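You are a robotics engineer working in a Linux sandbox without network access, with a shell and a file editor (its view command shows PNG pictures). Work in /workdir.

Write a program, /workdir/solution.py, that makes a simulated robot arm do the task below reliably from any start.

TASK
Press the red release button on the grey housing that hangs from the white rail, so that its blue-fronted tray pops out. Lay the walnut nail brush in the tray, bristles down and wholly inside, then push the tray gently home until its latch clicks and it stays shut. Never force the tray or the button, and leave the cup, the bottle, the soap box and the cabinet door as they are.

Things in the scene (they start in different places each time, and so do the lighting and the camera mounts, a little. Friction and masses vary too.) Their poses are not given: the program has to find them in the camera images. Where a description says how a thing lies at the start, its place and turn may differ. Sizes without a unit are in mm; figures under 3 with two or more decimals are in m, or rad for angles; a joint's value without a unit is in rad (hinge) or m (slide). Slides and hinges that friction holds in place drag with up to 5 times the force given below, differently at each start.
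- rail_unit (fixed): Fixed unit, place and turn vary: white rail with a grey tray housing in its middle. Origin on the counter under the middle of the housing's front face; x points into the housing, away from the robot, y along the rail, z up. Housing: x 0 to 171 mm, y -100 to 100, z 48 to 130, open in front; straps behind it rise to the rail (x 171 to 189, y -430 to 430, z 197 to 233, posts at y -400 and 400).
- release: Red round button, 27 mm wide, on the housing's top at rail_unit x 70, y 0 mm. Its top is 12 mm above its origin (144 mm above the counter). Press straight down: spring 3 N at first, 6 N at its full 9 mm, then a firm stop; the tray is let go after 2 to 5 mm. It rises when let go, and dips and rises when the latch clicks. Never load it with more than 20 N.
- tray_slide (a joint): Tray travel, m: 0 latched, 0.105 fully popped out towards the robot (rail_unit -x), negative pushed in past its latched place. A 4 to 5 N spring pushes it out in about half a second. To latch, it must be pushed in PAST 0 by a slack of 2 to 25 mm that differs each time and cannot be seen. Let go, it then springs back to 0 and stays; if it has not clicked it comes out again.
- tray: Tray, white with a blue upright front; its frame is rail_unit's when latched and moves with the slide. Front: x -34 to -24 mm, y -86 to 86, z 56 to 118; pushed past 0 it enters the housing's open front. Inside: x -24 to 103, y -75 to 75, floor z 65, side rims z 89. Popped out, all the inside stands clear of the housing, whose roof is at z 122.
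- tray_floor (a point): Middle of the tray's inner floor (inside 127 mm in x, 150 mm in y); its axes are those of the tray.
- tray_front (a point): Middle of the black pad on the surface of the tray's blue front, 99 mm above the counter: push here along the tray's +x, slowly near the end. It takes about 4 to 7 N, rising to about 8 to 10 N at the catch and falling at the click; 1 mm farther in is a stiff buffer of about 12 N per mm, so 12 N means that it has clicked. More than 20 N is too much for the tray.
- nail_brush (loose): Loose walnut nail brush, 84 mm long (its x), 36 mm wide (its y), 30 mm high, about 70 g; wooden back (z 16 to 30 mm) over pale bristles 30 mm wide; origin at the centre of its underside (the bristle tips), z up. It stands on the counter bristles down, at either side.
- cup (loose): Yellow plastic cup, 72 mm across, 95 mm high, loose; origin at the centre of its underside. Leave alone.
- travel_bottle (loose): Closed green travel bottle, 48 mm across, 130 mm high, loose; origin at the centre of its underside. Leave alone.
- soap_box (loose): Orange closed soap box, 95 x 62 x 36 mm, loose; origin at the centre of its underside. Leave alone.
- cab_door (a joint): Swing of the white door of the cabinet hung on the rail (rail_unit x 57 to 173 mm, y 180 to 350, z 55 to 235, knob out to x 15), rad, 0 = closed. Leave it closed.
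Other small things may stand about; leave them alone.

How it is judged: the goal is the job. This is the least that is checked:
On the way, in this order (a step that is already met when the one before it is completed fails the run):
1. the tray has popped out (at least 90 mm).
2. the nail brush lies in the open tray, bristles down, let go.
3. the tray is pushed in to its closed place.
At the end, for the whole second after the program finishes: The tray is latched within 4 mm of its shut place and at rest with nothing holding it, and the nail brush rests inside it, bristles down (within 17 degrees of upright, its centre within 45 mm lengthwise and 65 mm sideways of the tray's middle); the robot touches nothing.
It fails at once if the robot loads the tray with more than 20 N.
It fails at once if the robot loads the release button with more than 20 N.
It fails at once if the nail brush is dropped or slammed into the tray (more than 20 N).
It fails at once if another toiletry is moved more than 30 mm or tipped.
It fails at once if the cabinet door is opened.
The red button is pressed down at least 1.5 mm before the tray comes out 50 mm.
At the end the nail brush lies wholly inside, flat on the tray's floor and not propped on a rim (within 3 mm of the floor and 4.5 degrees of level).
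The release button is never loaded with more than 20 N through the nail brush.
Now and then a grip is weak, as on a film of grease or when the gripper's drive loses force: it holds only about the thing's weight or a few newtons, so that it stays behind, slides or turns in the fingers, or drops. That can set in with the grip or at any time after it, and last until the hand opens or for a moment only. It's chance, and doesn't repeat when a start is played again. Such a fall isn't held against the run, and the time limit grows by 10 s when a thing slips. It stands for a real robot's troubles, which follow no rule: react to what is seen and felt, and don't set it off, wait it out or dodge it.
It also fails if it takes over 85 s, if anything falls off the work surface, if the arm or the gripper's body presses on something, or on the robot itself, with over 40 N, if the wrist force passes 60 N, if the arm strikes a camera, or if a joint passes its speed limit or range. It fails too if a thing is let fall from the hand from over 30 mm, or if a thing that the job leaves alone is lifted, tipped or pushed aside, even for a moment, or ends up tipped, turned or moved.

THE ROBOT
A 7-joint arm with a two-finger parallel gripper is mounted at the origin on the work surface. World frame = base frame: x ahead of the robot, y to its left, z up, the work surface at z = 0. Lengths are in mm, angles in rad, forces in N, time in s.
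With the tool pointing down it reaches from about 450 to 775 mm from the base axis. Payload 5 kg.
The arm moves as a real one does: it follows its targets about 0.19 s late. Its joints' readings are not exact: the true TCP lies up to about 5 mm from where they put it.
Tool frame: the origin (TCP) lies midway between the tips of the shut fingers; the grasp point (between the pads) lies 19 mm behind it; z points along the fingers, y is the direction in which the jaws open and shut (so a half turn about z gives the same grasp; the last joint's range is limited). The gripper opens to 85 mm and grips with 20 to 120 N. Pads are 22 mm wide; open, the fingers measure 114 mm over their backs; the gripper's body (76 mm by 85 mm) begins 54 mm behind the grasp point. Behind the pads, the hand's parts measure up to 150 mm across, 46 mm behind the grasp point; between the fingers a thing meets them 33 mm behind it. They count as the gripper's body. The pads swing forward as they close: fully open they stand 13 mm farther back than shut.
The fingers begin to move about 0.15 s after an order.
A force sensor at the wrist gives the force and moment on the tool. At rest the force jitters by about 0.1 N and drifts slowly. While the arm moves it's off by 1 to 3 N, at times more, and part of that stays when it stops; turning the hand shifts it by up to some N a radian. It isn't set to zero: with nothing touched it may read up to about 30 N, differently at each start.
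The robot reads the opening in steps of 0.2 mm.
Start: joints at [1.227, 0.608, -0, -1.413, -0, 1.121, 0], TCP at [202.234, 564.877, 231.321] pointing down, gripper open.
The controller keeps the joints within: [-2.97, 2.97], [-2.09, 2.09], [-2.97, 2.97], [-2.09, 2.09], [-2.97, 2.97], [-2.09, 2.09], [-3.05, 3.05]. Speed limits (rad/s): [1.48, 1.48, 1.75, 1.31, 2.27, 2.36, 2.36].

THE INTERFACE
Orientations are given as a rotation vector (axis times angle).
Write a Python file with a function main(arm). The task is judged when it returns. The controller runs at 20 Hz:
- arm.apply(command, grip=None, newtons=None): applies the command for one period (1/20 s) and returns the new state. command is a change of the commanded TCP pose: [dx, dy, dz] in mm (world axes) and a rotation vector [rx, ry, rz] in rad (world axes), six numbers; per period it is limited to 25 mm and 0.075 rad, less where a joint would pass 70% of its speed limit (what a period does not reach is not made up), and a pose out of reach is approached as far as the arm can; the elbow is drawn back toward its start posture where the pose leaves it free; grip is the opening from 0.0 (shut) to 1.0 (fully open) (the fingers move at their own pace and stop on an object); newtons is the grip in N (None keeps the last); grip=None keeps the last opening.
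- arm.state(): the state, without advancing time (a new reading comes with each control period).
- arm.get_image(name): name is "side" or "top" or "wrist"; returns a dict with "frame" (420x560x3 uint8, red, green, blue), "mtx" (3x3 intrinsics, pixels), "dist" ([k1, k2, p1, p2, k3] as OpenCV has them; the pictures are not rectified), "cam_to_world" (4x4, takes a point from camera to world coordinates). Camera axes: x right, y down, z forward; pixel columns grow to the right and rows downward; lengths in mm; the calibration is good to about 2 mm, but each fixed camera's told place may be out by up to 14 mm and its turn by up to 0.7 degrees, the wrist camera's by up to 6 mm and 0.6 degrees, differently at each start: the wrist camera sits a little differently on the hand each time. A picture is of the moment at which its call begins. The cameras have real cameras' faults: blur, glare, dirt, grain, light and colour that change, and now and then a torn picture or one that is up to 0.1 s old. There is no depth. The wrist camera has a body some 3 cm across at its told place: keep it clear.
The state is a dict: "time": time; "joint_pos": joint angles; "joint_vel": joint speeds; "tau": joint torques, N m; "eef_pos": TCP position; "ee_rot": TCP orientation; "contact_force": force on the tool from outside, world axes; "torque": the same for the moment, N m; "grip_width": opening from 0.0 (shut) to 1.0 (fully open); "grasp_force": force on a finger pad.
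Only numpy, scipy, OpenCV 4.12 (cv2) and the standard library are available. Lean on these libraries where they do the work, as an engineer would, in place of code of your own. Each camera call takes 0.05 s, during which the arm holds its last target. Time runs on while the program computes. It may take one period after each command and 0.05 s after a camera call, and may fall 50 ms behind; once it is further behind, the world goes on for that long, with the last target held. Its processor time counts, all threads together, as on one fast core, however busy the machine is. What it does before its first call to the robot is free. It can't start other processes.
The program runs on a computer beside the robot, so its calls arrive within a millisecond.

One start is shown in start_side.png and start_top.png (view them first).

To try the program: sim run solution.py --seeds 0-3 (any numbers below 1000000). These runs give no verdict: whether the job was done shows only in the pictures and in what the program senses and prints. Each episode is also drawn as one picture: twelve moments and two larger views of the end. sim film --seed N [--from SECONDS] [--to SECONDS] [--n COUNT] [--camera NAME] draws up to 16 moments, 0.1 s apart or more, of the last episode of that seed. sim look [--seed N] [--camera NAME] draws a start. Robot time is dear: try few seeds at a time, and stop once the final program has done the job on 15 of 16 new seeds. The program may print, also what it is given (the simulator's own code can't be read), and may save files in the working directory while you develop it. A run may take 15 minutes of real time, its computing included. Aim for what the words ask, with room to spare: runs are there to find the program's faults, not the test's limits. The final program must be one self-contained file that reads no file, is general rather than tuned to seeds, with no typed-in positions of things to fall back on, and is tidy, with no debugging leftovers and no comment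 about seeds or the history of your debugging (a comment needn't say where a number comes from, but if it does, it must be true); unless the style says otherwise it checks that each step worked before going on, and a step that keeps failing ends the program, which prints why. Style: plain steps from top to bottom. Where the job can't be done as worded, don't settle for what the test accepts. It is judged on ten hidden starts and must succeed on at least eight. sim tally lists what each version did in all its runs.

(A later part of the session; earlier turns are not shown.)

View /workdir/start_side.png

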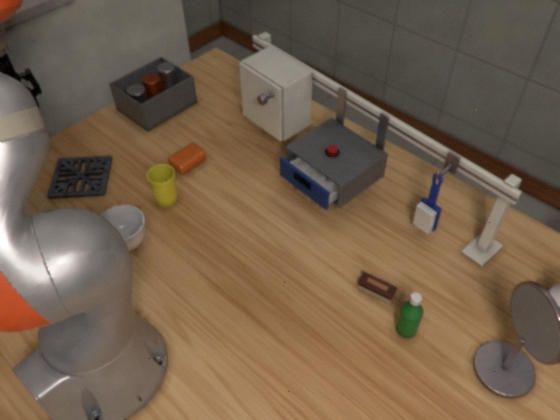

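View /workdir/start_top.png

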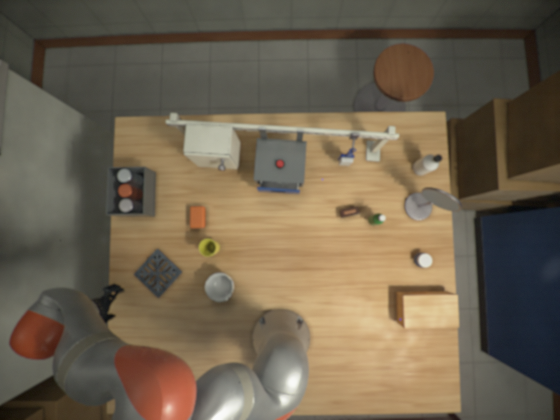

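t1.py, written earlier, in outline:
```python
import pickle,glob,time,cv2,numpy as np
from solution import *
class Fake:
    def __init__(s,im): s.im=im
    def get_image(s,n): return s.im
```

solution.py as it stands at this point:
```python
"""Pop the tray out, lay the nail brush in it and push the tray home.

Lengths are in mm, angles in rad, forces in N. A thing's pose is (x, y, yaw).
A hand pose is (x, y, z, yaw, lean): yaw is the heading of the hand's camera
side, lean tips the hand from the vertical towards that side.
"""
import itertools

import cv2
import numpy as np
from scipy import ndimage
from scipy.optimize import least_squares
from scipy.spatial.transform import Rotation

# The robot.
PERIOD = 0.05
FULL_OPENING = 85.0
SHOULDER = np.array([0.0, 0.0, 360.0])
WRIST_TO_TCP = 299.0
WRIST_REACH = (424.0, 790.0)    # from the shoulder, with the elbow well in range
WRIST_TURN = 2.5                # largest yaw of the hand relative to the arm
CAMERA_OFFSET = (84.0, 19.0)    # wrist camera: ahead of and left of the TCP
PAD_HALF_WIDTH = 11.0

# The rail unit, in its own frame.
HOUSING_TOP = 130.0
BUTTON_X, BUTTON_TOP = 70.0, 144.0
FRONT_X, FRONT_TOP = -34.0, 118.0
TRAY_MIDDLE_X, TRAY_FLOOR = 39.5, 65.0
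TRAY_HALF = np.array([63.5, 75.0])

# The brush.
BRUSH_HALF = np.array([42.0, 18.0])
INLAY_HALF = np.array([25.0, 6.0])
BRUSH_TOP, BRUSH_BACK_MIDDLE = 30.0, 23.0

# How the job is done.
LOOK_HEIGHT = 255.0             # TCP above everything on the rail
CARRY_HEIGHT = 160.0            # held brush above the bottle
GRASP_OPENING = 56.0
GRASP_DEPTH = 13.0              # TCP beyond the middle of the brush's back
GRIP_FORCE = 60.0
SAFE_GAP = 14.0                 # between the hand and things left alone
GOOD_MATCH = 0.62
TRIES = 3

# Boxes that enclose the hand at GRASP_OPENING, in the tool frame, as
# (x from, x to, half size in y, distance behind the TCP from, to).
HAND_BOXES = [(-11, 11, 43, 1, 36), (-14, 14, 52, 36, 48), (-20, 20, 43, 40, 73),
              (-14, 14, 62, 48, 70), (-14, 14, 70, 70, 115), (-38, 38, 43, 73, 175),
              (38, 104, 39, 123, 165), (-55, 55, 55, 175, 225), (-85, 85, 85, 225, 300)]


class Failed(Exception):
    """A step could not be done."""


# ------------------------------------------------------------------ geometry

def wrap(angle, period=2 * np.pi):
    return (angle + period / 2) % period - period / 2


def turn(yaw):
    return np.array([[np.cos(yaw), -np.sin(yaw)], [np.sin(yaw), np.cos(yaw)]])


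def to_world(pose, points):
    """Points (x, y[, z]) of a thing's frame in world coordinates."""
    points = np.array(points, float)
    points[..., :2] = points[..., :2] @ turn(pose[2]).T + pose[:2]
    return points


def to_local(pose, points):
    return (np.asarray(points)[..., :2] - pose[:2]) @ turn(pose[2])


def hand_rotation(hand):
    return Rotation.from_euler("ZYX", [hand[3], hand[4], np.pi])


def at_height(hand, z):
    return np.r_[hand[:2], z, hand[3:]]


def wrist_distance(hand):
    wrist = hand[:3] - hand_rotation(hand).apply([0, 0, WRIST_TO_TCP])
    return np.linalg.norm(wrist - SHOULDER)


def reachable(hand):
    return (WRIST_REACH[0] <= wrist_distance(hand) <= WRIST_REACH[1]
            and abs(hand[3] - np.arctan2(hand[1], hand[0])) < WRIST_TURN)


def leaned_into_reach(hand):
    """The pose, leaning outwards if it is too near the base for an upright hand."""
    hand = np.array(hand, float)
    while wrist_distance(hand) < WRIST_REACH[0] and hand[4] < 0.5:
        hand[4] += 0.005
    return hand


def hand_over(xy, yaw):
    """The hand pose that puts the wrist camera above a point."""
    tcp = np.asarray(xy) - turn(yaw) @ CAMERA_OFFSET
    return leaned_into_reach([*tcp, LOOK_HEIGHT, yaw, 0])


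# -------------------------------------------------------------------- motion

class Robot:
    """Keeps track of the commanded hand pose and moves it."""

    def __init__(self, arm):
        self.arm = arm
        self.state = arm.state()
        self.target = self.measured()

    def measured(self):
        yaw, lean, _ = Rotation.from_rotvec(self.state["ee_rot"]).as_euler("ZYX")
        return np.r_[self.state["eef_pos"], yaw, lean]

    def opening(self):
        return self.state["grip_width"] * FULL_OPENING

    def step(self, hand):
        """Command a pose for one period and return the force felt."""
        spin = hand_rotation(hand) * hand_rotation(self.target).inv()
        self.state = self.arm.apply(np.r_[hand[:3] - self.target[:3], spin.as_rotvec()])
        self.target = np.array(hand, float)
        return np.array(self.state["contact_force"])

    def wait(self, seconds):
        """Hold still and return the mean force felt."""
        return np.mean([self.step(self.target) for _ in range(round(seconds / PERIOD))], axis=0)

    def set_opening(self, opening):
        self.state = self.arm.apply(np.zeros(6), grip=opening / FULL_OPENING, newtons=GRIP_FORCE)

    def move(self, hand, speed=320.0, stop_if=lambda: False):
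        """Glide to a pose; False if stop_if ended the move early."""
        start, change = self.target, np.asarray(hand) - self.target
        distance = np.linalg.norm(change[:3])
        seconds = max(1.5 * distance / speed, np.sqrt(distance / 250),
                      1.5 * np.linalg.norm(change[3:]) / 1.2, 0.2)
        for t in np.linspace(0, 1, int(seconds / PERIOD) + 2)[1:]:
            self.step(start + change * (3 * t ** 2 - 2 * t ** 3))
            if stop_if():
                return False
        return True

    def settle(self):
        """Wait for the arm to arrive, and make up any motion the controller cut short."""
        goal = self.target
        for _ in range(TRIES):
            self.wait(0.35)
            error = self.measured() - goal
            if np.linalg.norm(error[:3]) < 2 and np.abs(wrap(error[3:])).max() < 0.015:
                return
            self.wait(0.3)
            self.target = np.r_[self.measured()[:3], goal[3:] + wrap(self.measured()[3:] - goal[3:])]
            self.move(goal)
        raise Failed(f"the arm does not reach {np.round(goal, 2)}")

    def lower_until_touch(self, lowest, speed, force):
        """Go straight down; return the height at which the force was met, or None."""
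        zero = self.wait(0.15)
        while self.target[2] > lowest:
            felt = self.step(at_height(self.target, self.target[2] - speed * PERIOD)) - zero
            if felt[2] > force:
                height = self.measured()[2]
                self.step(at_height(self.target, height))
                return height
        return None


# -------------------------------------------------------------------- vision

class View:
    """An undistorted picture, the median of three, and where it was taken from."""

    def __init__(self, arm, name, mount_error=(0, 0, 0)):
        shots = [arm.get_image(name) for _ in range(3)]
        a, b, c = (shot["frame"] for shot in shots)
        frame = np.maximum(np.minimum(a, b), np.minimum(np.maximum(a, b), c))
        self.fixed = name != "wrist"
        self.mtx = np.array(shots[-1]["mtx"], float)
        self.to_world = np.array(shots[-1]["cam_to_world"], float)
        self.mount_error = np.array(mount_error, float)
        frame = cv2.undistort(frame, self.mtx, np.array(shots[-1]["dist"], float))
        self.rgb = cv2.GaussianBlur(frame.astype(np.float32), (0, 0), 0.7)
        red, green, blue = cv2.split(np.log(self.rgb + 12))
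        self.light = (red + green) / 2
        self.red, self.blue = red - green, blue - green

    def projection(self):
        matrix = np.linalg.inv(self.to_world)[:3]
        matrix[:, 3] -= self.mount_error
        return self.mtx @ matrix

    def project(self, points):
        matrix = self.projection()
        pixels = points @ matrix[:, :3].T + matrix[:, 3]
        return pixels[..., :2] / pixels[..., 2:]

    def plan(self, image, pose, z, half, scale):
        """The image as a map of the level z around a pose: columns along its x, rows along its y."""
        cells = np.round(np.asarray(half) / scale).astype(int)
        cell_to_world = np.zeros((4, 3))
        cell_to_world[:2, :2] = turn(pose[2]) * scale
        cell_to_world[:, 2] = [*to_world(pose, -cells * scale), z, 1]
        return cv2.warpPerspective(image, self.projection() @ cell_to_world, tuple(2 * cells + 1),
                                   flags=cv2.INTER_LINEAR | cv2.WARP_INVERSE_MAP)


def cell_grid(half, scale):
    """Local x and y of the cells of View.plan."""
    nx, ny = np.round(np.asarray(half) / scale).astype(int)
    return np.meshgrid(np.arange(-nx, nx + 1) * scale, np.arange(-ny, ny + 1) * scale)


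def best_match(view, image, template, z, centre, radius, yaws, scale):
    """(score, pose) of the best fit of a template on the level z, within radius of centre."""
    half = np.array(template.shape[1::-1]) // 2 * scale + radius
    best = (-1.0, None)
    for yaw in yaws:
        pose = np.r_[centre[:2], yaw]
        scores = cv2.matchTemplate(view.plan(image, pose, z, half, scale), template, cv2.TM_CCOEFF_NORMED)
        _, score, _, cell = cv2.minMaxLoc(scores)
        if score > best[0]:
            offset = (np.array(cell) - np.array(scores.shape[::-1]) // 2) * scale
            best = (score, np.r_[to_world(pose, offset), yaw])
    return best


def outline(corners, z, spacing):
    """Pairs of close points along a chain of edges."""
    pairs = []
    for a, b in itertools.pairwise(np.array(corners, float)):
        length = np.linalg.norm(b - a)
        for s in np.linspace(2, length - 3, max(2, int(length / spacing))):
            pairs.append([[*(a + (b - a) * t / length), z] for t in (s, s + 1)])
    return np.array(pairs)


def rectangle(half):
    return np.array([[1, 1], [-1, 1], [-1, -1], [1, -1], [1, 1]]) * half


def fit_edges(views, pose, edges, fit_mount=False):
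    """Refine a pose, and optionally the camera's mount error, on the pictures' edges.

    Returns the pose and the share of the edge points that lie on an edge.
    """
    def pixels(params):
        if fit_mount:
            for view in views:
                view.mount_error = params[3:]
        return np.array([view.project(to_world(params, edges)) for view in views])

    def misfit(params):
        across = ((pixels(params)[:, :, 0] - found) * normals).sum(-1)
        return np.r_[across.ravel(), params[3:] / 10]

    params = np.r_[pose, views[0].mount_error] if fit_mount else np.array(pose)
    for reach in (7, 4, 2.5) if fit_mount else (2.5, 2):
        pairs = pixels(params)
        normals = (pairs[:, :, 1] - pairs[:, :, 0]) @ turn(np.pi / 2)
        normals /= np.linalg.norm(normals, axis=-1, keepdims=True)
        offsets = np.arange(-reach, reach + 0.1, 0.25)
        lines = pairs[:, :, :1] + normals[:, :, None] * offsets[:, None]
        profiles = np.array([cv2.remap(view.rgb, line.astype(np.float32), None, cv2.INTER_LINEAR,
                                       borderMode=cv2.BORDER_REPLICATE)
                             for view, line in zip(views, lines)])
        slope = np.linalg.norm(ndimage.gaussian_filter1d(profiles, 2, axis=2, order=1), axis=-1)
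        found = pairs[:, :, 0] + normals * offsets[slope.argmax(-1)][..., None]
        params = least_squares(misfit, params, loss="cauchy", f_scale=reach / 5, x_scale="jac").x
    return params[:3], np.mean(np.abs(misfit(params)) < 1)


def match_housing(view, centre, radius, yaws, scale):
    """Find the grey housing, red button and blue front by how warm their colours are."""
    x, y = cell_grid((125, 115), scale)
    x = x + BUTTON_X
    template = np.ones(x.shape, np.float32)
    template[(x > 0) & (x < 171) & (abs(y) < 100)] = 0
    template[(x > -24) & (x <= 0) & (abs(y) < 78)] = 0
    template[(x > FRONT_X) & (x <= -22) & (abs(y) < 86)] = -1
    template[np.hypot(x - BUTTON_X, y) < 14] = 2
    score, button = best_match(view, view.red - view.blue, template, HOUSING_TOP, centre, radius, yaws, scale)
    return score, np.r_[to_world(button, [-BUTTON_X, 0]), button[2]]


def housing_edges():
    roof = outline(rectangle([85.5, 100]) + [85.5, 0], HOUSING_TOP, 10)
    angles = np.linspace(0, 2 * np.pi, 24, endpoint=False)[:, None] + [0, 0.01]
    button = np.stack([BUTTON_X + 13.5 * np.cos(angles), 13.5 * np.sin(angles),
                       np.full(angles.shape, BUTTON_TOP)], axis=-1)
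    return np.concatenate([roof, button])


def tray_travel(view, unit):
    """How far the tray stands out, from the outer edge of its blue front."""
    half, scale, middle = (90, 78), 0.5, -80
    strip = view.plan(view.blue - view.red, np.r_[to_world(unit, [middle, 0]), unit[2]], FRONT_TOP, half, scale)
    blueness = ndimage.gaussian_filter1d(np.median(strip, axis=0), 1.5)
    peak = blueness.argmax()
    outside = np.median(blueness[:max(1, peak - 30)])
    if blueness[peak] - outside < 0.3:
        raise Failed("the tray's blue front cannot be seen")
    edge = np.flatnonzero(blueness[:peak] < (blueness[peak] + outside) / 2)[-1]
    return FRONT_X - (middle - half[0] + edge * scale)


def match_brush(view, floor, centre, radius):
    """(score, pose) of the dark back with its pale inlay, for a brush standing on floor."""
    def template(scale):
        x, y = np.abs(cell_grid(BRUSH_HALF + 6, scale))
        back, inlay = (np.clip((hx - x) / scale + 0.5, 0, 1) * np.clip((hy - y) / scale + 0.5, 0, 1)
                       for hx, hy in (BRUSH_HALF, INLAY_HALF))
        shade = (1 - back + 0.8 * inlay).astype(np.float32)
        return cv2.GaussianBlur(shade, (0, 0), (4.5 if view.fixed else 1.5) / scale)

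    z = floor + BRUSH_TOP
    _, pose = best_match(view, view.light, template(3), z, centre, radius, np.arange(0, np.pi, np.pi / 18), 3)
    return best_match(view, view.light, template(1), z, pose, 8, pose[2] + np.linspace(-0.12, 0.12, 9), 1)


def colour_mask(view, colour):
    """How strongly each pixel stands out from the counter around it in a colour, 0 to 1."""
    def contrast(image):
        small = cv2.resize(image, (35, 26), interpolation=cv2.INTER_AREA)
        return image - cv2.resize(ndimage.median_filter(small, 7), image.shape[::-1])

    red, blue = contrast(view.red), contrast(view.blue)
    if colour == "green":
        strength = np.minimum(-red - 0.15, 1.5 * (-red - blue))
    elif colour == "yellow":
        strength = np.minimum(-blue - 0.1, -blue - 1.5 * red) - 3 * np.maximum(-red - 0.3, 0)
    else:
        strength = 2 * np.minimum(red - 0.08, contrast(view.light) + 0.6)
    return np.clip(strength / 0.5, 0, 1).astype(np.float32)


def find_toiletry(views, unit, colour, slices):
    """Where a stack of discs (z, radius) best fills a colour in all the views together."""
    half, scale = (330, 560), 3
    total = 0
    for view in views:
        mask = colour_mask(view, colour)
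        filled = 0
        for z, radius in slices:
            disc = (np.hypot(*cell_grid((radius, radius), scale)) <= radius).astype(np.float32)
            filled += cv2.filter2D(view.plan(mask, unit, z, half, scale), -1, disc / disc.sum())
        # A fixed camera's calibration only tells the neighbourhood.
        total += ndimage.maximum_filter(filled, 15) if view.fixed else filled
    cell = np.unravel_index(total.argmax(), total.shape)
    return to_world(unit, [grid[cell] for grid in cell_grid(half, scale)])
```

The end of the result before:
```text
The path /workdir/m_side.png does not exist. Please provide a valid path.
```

```bash
cd /workdir; python3 - <<'E'
s=open('solution.py').read()
s=s.replace('''        scores = cv2.matchTemplate(view.plan(image, pose, z, half, scale), template, cv2.TM_CCOEFF_NORMED)
''','''        plan = view.plan(image, pose, z, half, scale)
        # A faint chequer keeps blank areas from correlating with anything.
        plan[::2, ::2] += 0.1
        scores = cv2.matchTemplate(plan, template, cv2.TM_CCOEFF_NORMED)
''')
s=s.replace('''flags=cv2.INTER_LINEAR | cv2.WARP_INVERSE_MAP)''','''flags=cv2.INTER_LINEAR | cv2.WARP_INVERSE_MAP,
                                   borderMode=cv2.BORDER_REPLICATE)''')
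a=s.index('def colour_mask');b=s.index('def find_toiletry')
s=s[:a]+'''def colour_mask(view, unit, colour):
    """How strongly each pixel differs from the counter towards a colour, 0 to 1."""
    counter = to_world(unit, np.stack([*np.mgrid[-220:-20:10, -450:450:10], np.zeros((20, 90))], axis=-1))
    u, v = view.project(counter.reshape(-1, 3)).astype(int).T
    height, width = view.light.shape
    seen = (u >= 0) & (u < width) & (v >= 0) & (v < (height if view.fixed else FINGERTIP_ROW))
    red, blue, light = (image - np.median(image[v[seen], u[seen]]) for image in (view.red, view.blue, view.light))
    if colour == "green":
        strength = np.minimum(-red - 0.2, 0.4 - blue)
    elif colour == "yellow":
        strength = np.minimum(-blue - 0.15, -blue - 1.5 * red - 0.1) - 3 * np.maximum(-red - 0.4, 0)
    else:
        strength = 2 * np.minimum(red - 0.1, light + 0.6)
    return np.pad(np.clip(strength[1:-1, 1:-1] / 0.4, 0, 1), 1)


'''+s[b:]
s=s.replace("colour_mask(view, colour)\n","colour_mask(view, unit, colour)\n")
s=s.replace("PAD_HALF_WIDTH","FINGERTIP_ROW = 235             # the wrist picture is clear of the hand above it\nPAD_HALF_WIDTH",1)
open('solution.py','w').write(s)
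E
python3 t1.py
```

View /workdir/m_top.png

View /workdir/m_side.png

```text
data/survey_1799219802.835.pkl
('top', 'start') 0.8484216332435608 [532.06  65.1   -0.1 ] 0.01526852600000006
('side', 'start') 0.5979404449462891 [532.86  73.06  -0.1 ] 0.013896615000000168
('wrist', 'mid') 0.8408845067024231 [523.3   57.94  -0.1 ] 0.015428535999999937
[522.1   59.76  -0.12] 0.7920792079207921 [-0.    0.12 -0.35] 0.030617302000000013 0.0
('side', 'start') 0.7571713924407959 [ 492.19 -427.92    0.23] 0.0681698380000002
('top', 'start') 0.791083812713623 [ 471.06 -365.06   -0.06] 0.06483344899999999
('wrist', 'start') 0.5371712446212769 [415.77 321.18   1.13] 0.07365110800000019
('wrist', 'left') 0.6788643598556519 [ 469.   -356.94   -0.06] 0.075222275
('wrist', 'mid') 0.6944307088851929 [ 716.   -445.      1.57] 0.07256463700000015
('wrist', 'right') 0.7521907687187195 [ 461.   -369.     -0.06] 0.06560393199999992
green [array([ 457.24, -452.16]), array([ 470.59, -441.69]), array([ 470.23, -444.66]), array([ 467.25, -444.3 ]), array([ 470.59, -441.69])] 0.1733459850000001
yellow [array([353.05, 536.47]), array([361.27, 529.44]), array([363.89, 526.1 ]), array([361.99, 535.39]), array([364.61, 532.05])] 0.18715945199999995
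orange [array([436.37, 275.6 ]), array([453.88, 270.46]), array([453.06, 288.69]), array([450.08, 289.05]), array([453.42, 291.67])] 0.08673928200000014
data/survey_1799219815.092.pkl
('top', 'start') 0.832598090171814 [622.79  -7.76   0.1 ] 0.013987465000000032
('side', 'start') 0.5063443183898926 [571.99 -43.67   0.15] 0.0129010850000002
('wrist', 'mid') 0.7394355535507202 [626.37  -3.38   0.1 ] 0.01354358599999994
[625.47  -0.18   0.09] 0.8316831683168316 [ 0.   -0.58  1.93] 0.024852638000000038 -0.5
('side', 'start') 0.6582273840904236 [ 480.12 -423.57    0.58] 0.07185259600000027
('top', 'start') 0.6789540648460388 [619.94  29.     1.6 ] 0.06478818300000011
('wrist', 'start') 0.6021372675895691 [305.87 324.22   1.78] 0.07331747299999991
('wrist', 'left') 0.7218908667564392 [472.09 402.81   2.76] 0.07017980800000023
('wrist', 'mid') 0.6375349164009094 [ 489.18 -409.99    1.25] 0.07384488600000028
('wrist', 'right') 0.596599280834198 [466.62 376.1    2.79] 0.06903263700000029
green [array([ 459.48, -451.05]), array([ 459.74, -454.04]), array([ 484.07, -421.84]), array([ 481.08, -422.09]), array([ 484.07, -421.84])] 0.1620183420000001
yellow [array([383.8 , 289.19]), array([376.89, 264.51]), array([400.45, 305.68]), array([397.46, 305.42]), array([403.18, 308.92])] 0.17381170700000004
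orange [array([ 393.76, -282.06]), array([ 383.35, -301.02]), array([ 418.61, -255.83]), array([ 416.13, -262.07]), array([ 415.88, -259.08])] 0.06661325500000004
data/survey_1799219827.750.pkl
('top', 'start') 0.877826988697052 [ 560.47 -109.16   -0.05] 0.01426041499999986
('side', 'start') 0.4589011073112488 [770.4  235.81   0.05] 0.01374829600000016
('wrist', 'mid') 0.748742938041687 [ 564.26 -113.36   -0.05] 0.014723494999999698
[ 564.17 -111.53   -0.05] 0.8415841584158416 [ 0.   -0.88  4.65] 0.01650770700000015 0.5
('side', 'start') 0.6744648218154907 [502.57 438.46   1.05] 0.07314985600000012
('top', 'start') 0.6385859251022339 [ 549.97 -144.52    1.69] 0.07050170400000022
('wrist', 'start') 0.6013323664665222 [496.14 409.22   2.44] 0.06967509500000002
('wrist', 'left') 0.8290148973464966 [430.69 312.78   0.23] 0.07221136399999972
('wrist', 'mid') 0.6533233523368835 [430.76 283.28   0.17] 0.07222219100000027
('wrist', 'right') 0.6562044024467468 [480.   381.     1.57] 0.07774458399999995
green [array([470.42, 386.14]), array([461.43, 386.61]), array([486.67, 409.31]), array([486.67, 409.31]), array([489.83, 412.14])] 0.16485904200000023
yellow [array([ 510.27, -391.07]), array([ 511.39, -370.1 ]), array([ 530.  , -359.07]), array([ 524.32, -352.76]), array([ 530.32, -353.08])] 0.17048835600000034
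orange [array([ 429.76, -266.63]), array([ 408.31, -274.5 ]), array([ 445.37, -255.44]), array([ 451.68, -249.76]), array([ 451.68, -249.76])] 0.0749504390000002
data/survey_1799219839.966.pkl
('top', 'start') 0.8759773969650269 [557.36  53.97  -0.15] 0.014677455999999367
('side', 'start') 0.4861041307449341 [545.19  35.65  -0.1 ] 0.014015876000000205
('wrist', 'mid') 0.8175309896469116 [570.26  45.19  -0.1 ] 0.014860414000000155
[570.93  45.43  -0.11] 0.8316831683168316 [-0.    0.81 -3.4 ] 0.01765399599999995 -0.5
('side', 'start') 0.8572031855583191 [ 531.55 -317.29    1.02] 0.07437837099999989
('top', 'start') 0.7383602857589722 [ 539.02 -300.58    0.96] 0.07133084600000039
('wrist', 'start') 0.60174959897995 [471.78 436.19   2.44] 0.07428689500000019
('wrist', 'left') 0.5762273073196411 [590.    33.     1.54] 0.0820979030000002
('wrist', 'mid') 0.6420113444328308 [817.99 -68.64   0.06] 0.07514592400000009
('wrist', 'right') 0.6651296615600586 [ 548.47 -312.04    1.02] 0.07605591299999936
green [array([437.61, 408.1 ]), array([430.96, 402.83]), array([463.52, 423.23]), array([460.54, 423.57]), array([464.2 , 429.19])] 0.16886965399999987
yellow [array([375.72, 264.24]), array([369.99, 240.74]), array([402.88, 264.13]), array([399.56, 261.49]), array([402.88, 264.13])] 0.18441887
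orange [array([ 483.14, -427.63]), array([ 468.47, -450.09]), array([ 522.92, -423.15]), array([ 513.63, -425.1 ]), array([ 519.93, -422.81])] 0.07253064800000075
```

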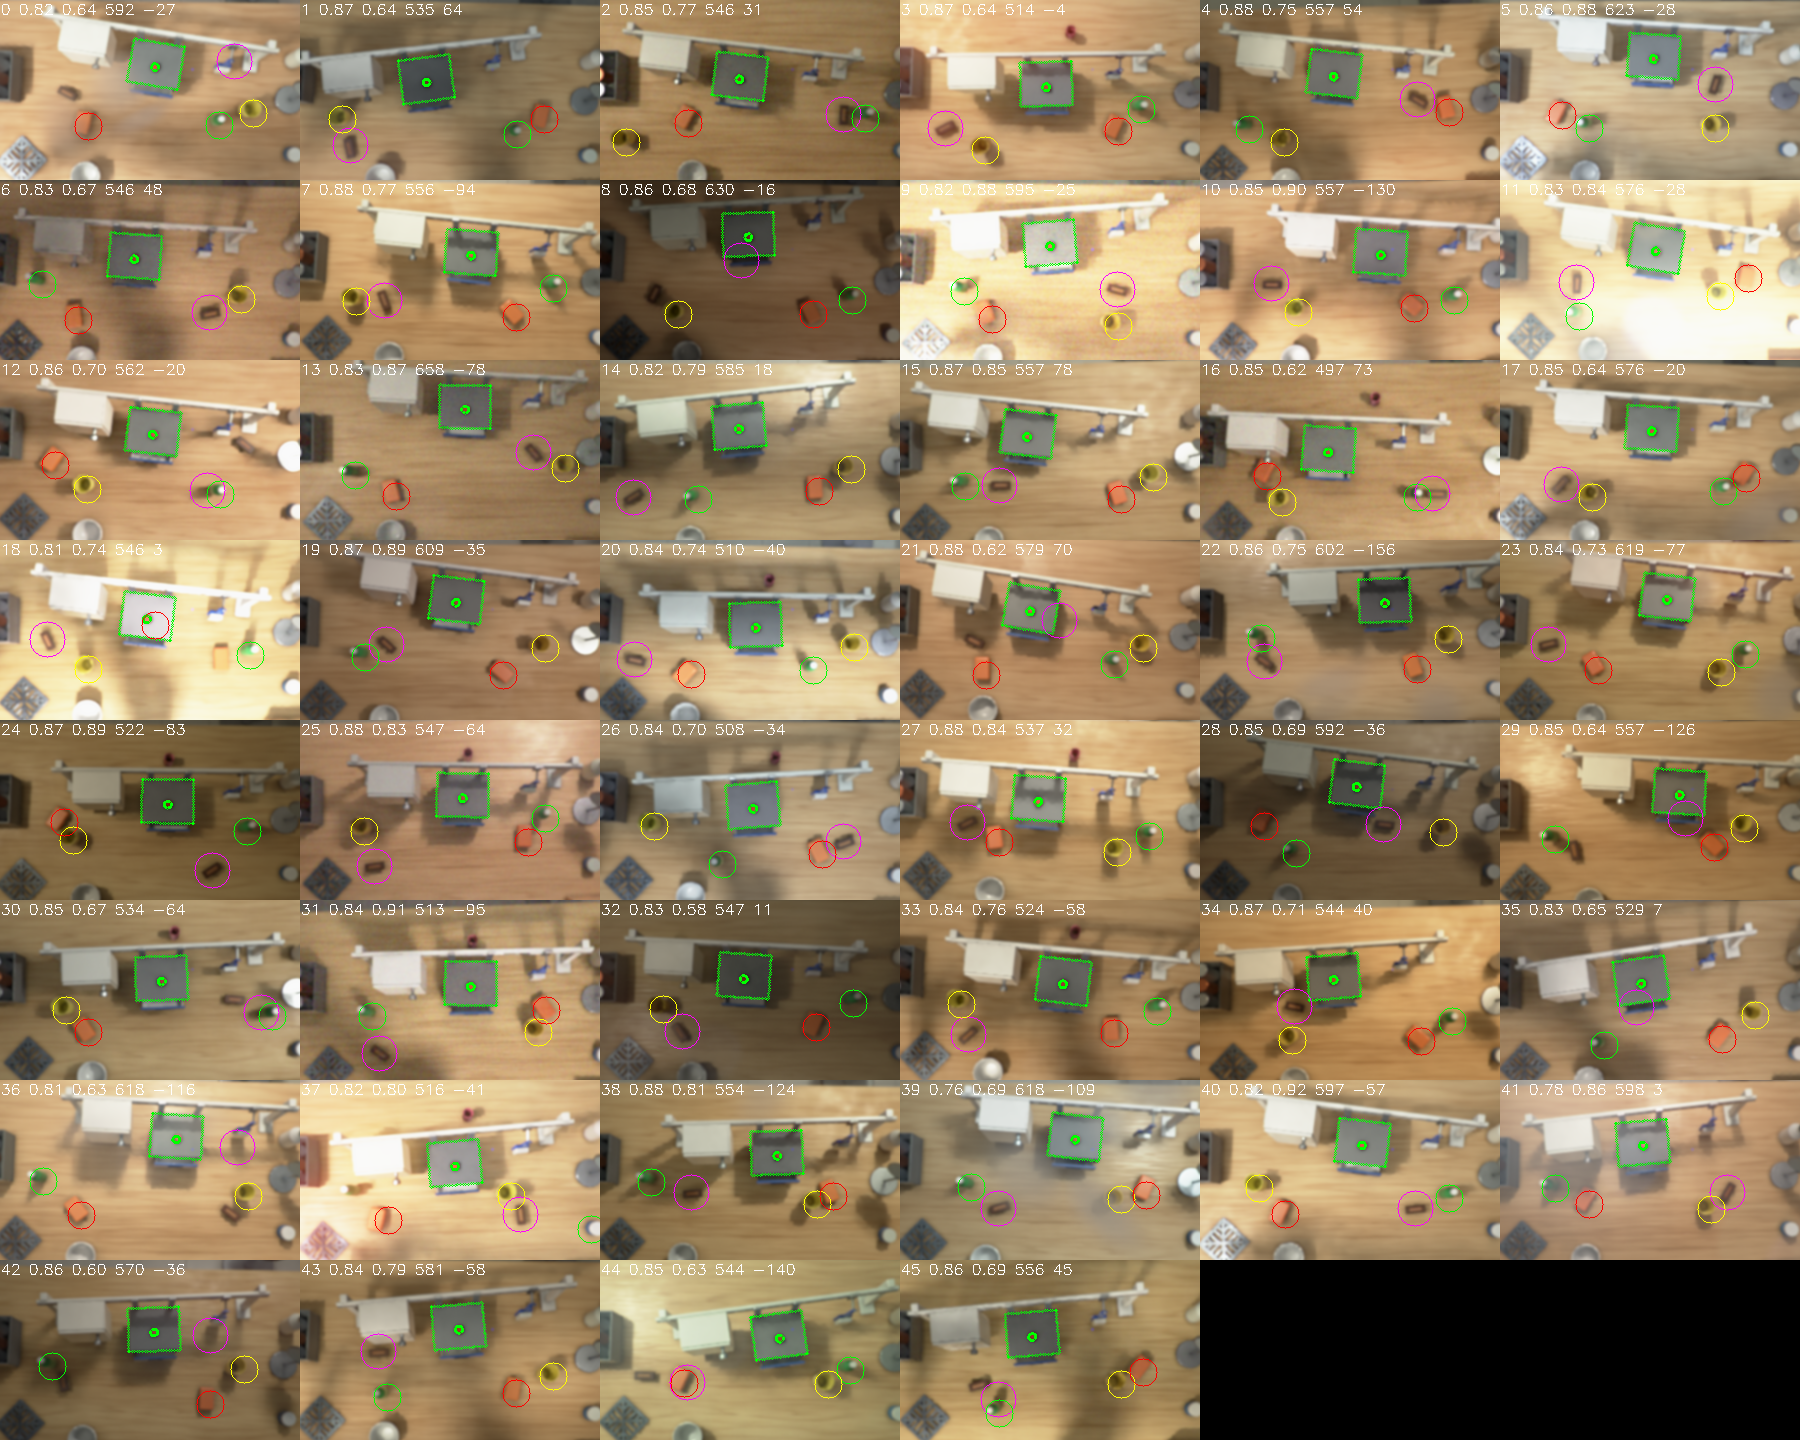

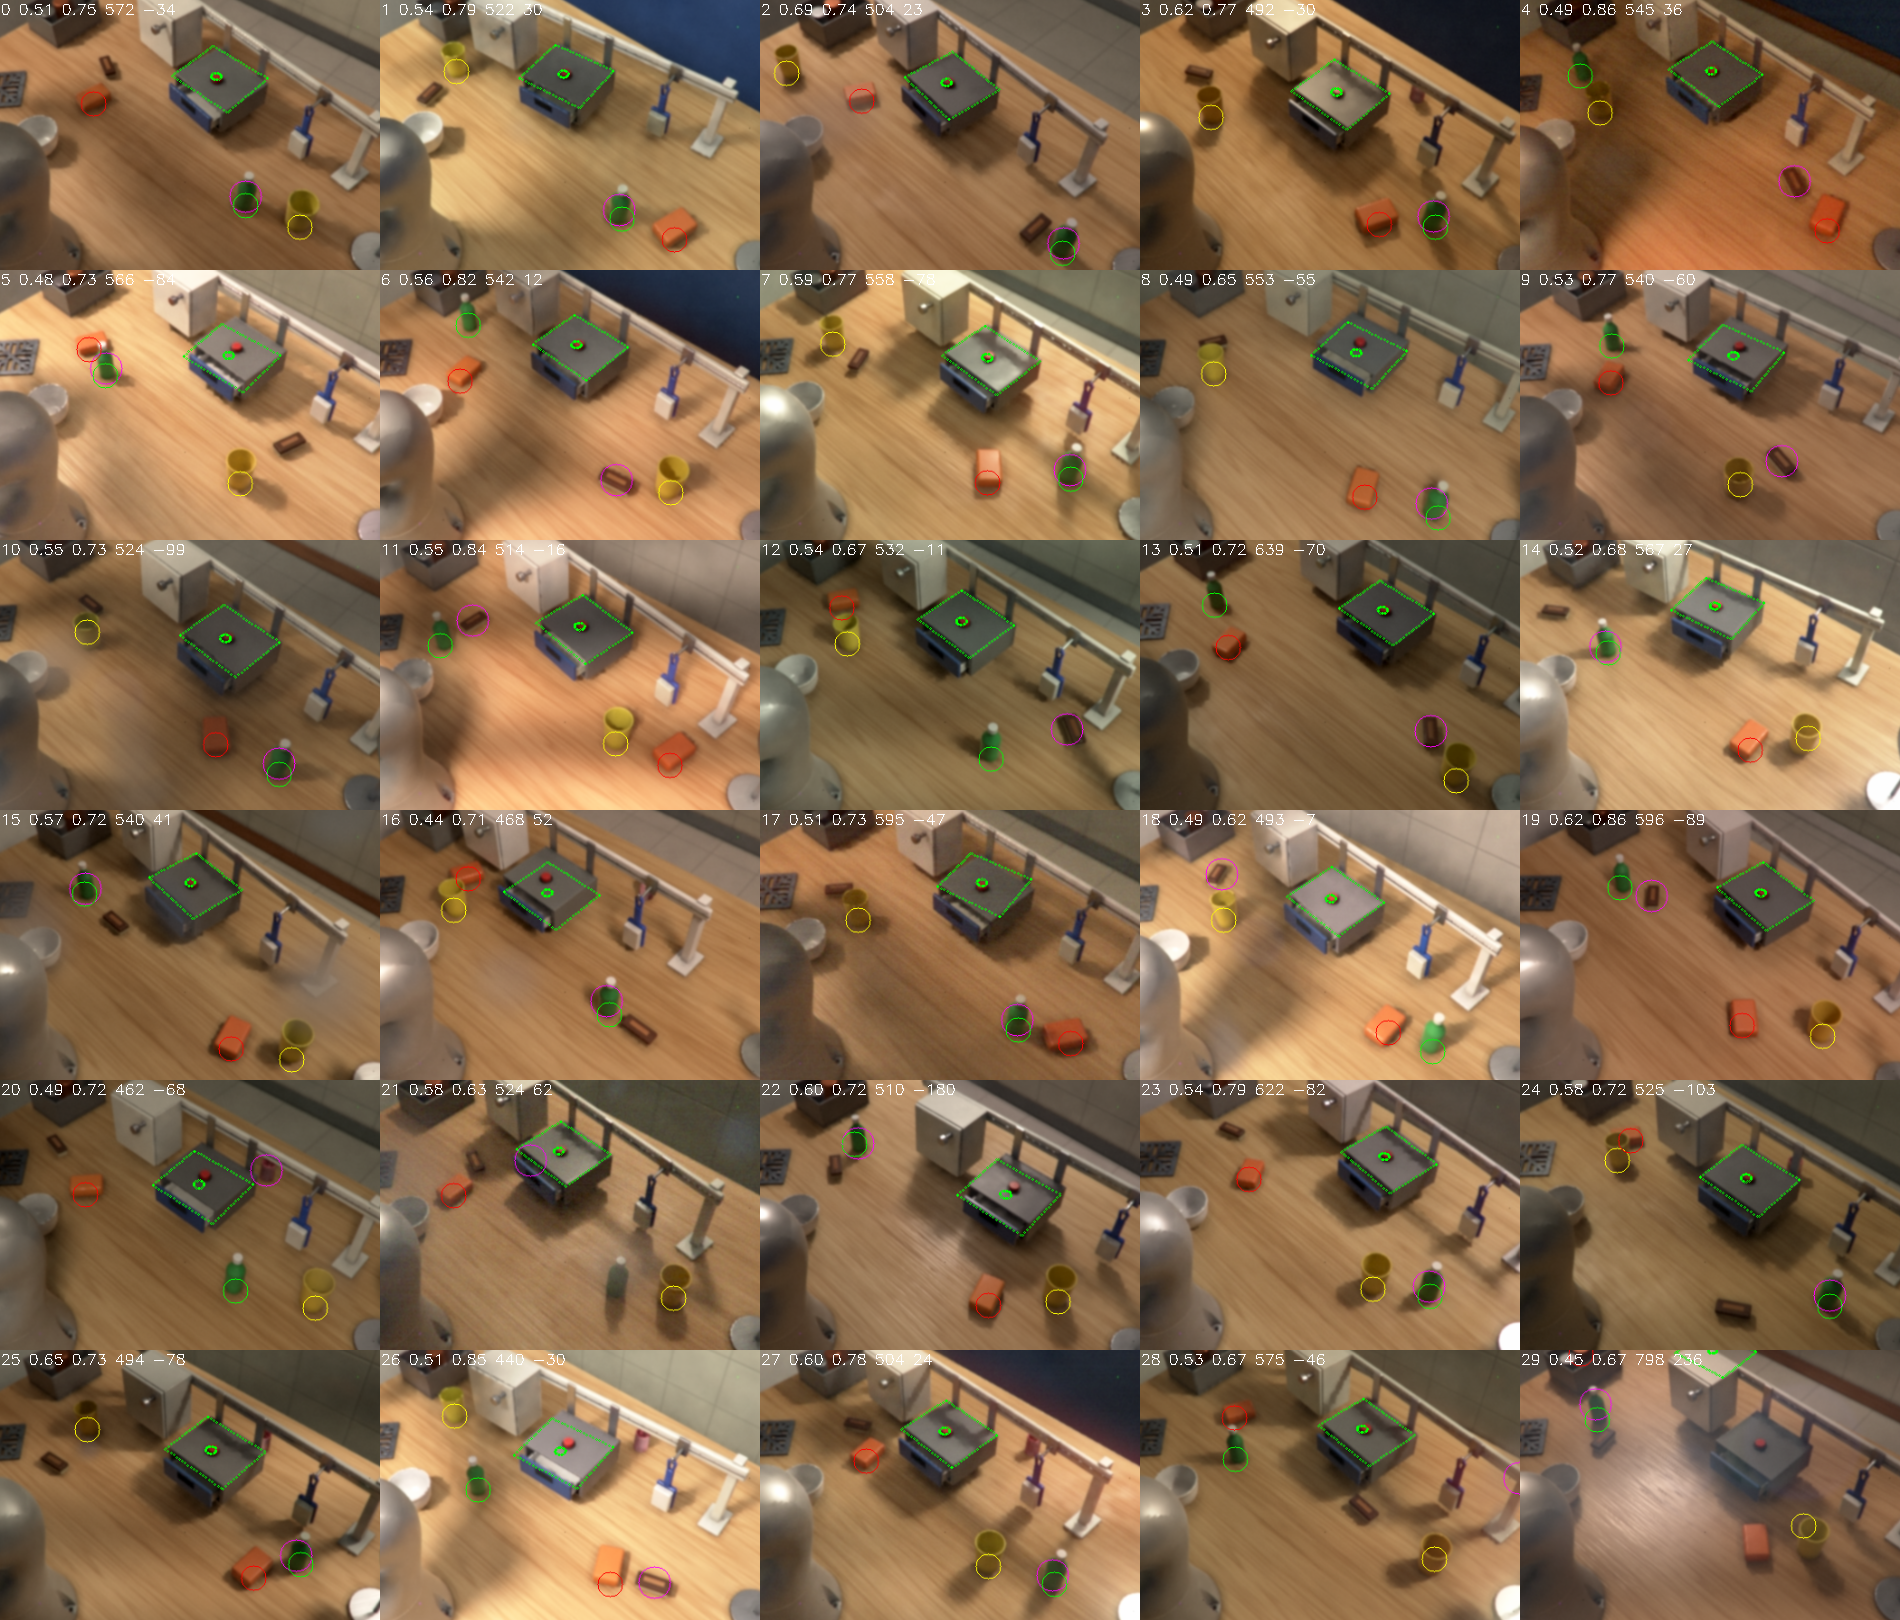

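```bash
cd /workdir; cat > an3.py <<'E'
from t1 import *
fs=sorted(glob.glob('data/survey*'))
rows=[]
for f in [fs[0],fs[3]]:
    log,ims=pickle.load(open(f,'rb'))
    d={(i['name'],i['tag']):V(i) for i in ims}
    sc,u=match_housing(d['top','start'],[620,0],250,np.arange(-.5,.51,.05),4)
    sc,u=match_housing(d['wrist','mid'],to_world(u,[70,0]),50,u[2]+np.arange(-.1,.11,.025),2)
    u,q=fit_edges([d['wrist','mid']],u,housing_edges(),True)
    sc,us=match_housing(d['side','start'],to_world(u,[70,0]),50,u[2]+np.arange(-.1,.11,.025),2); us,q=fit_edges([d['side','start']],us,housing_edges())
    boxes=[(57,173,180,350,55,235),(15,57,205,230,135,160),(171,189,-430,430,197,233),(95,135,-290,-215,60,125),(110,171,-265,-235,125,215),(135,225,-430,-370,0,10),(165,195,-415,-385,0,240)]
    row=[]
    for k in [('wrist','left'),('wrist','mid'),('wrist','right'),('side','start')]:
        v=d[k];fr=cv2.resize((255*(v.rgb[:,:,::-1]/255)**.7).astype(np.uint8),None,fx=2,fy=2)
        for b in boxes:
            C=np.array(list(itertools.product(b[:2],b[2:4],b[4:])),float);W=to_world(us if v.fixed else u,C)
            if ((W-v.to_world[:3,3])@v.to_world[:3,2]).min()<20: continue
            P=v.project(W)*2+.5
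            for i in range(8):
                for j in (1,2,4):
                    if i&j==0: cv2.line(fr,P[i].astype(int),P[i+j].astype(int),(0,255,0))
        row.append(fr[:420,{0:560,1:0,2:0,3:420}[len(row)]:][:,:{0:560,1:1120,2:600,3:700}[len(row)]] if len(row)<3 else fr[100:520,400:1100])
    rows+= [np.hstack([row[0],row[1]]),np.pad(np.hstack(row[2:]),((0,0),(0,380),(0,0)))]
cv2.imwrite('m1.png',np.vstack(rows))
E
python3 an3.py
```

View /workdir/m1.png

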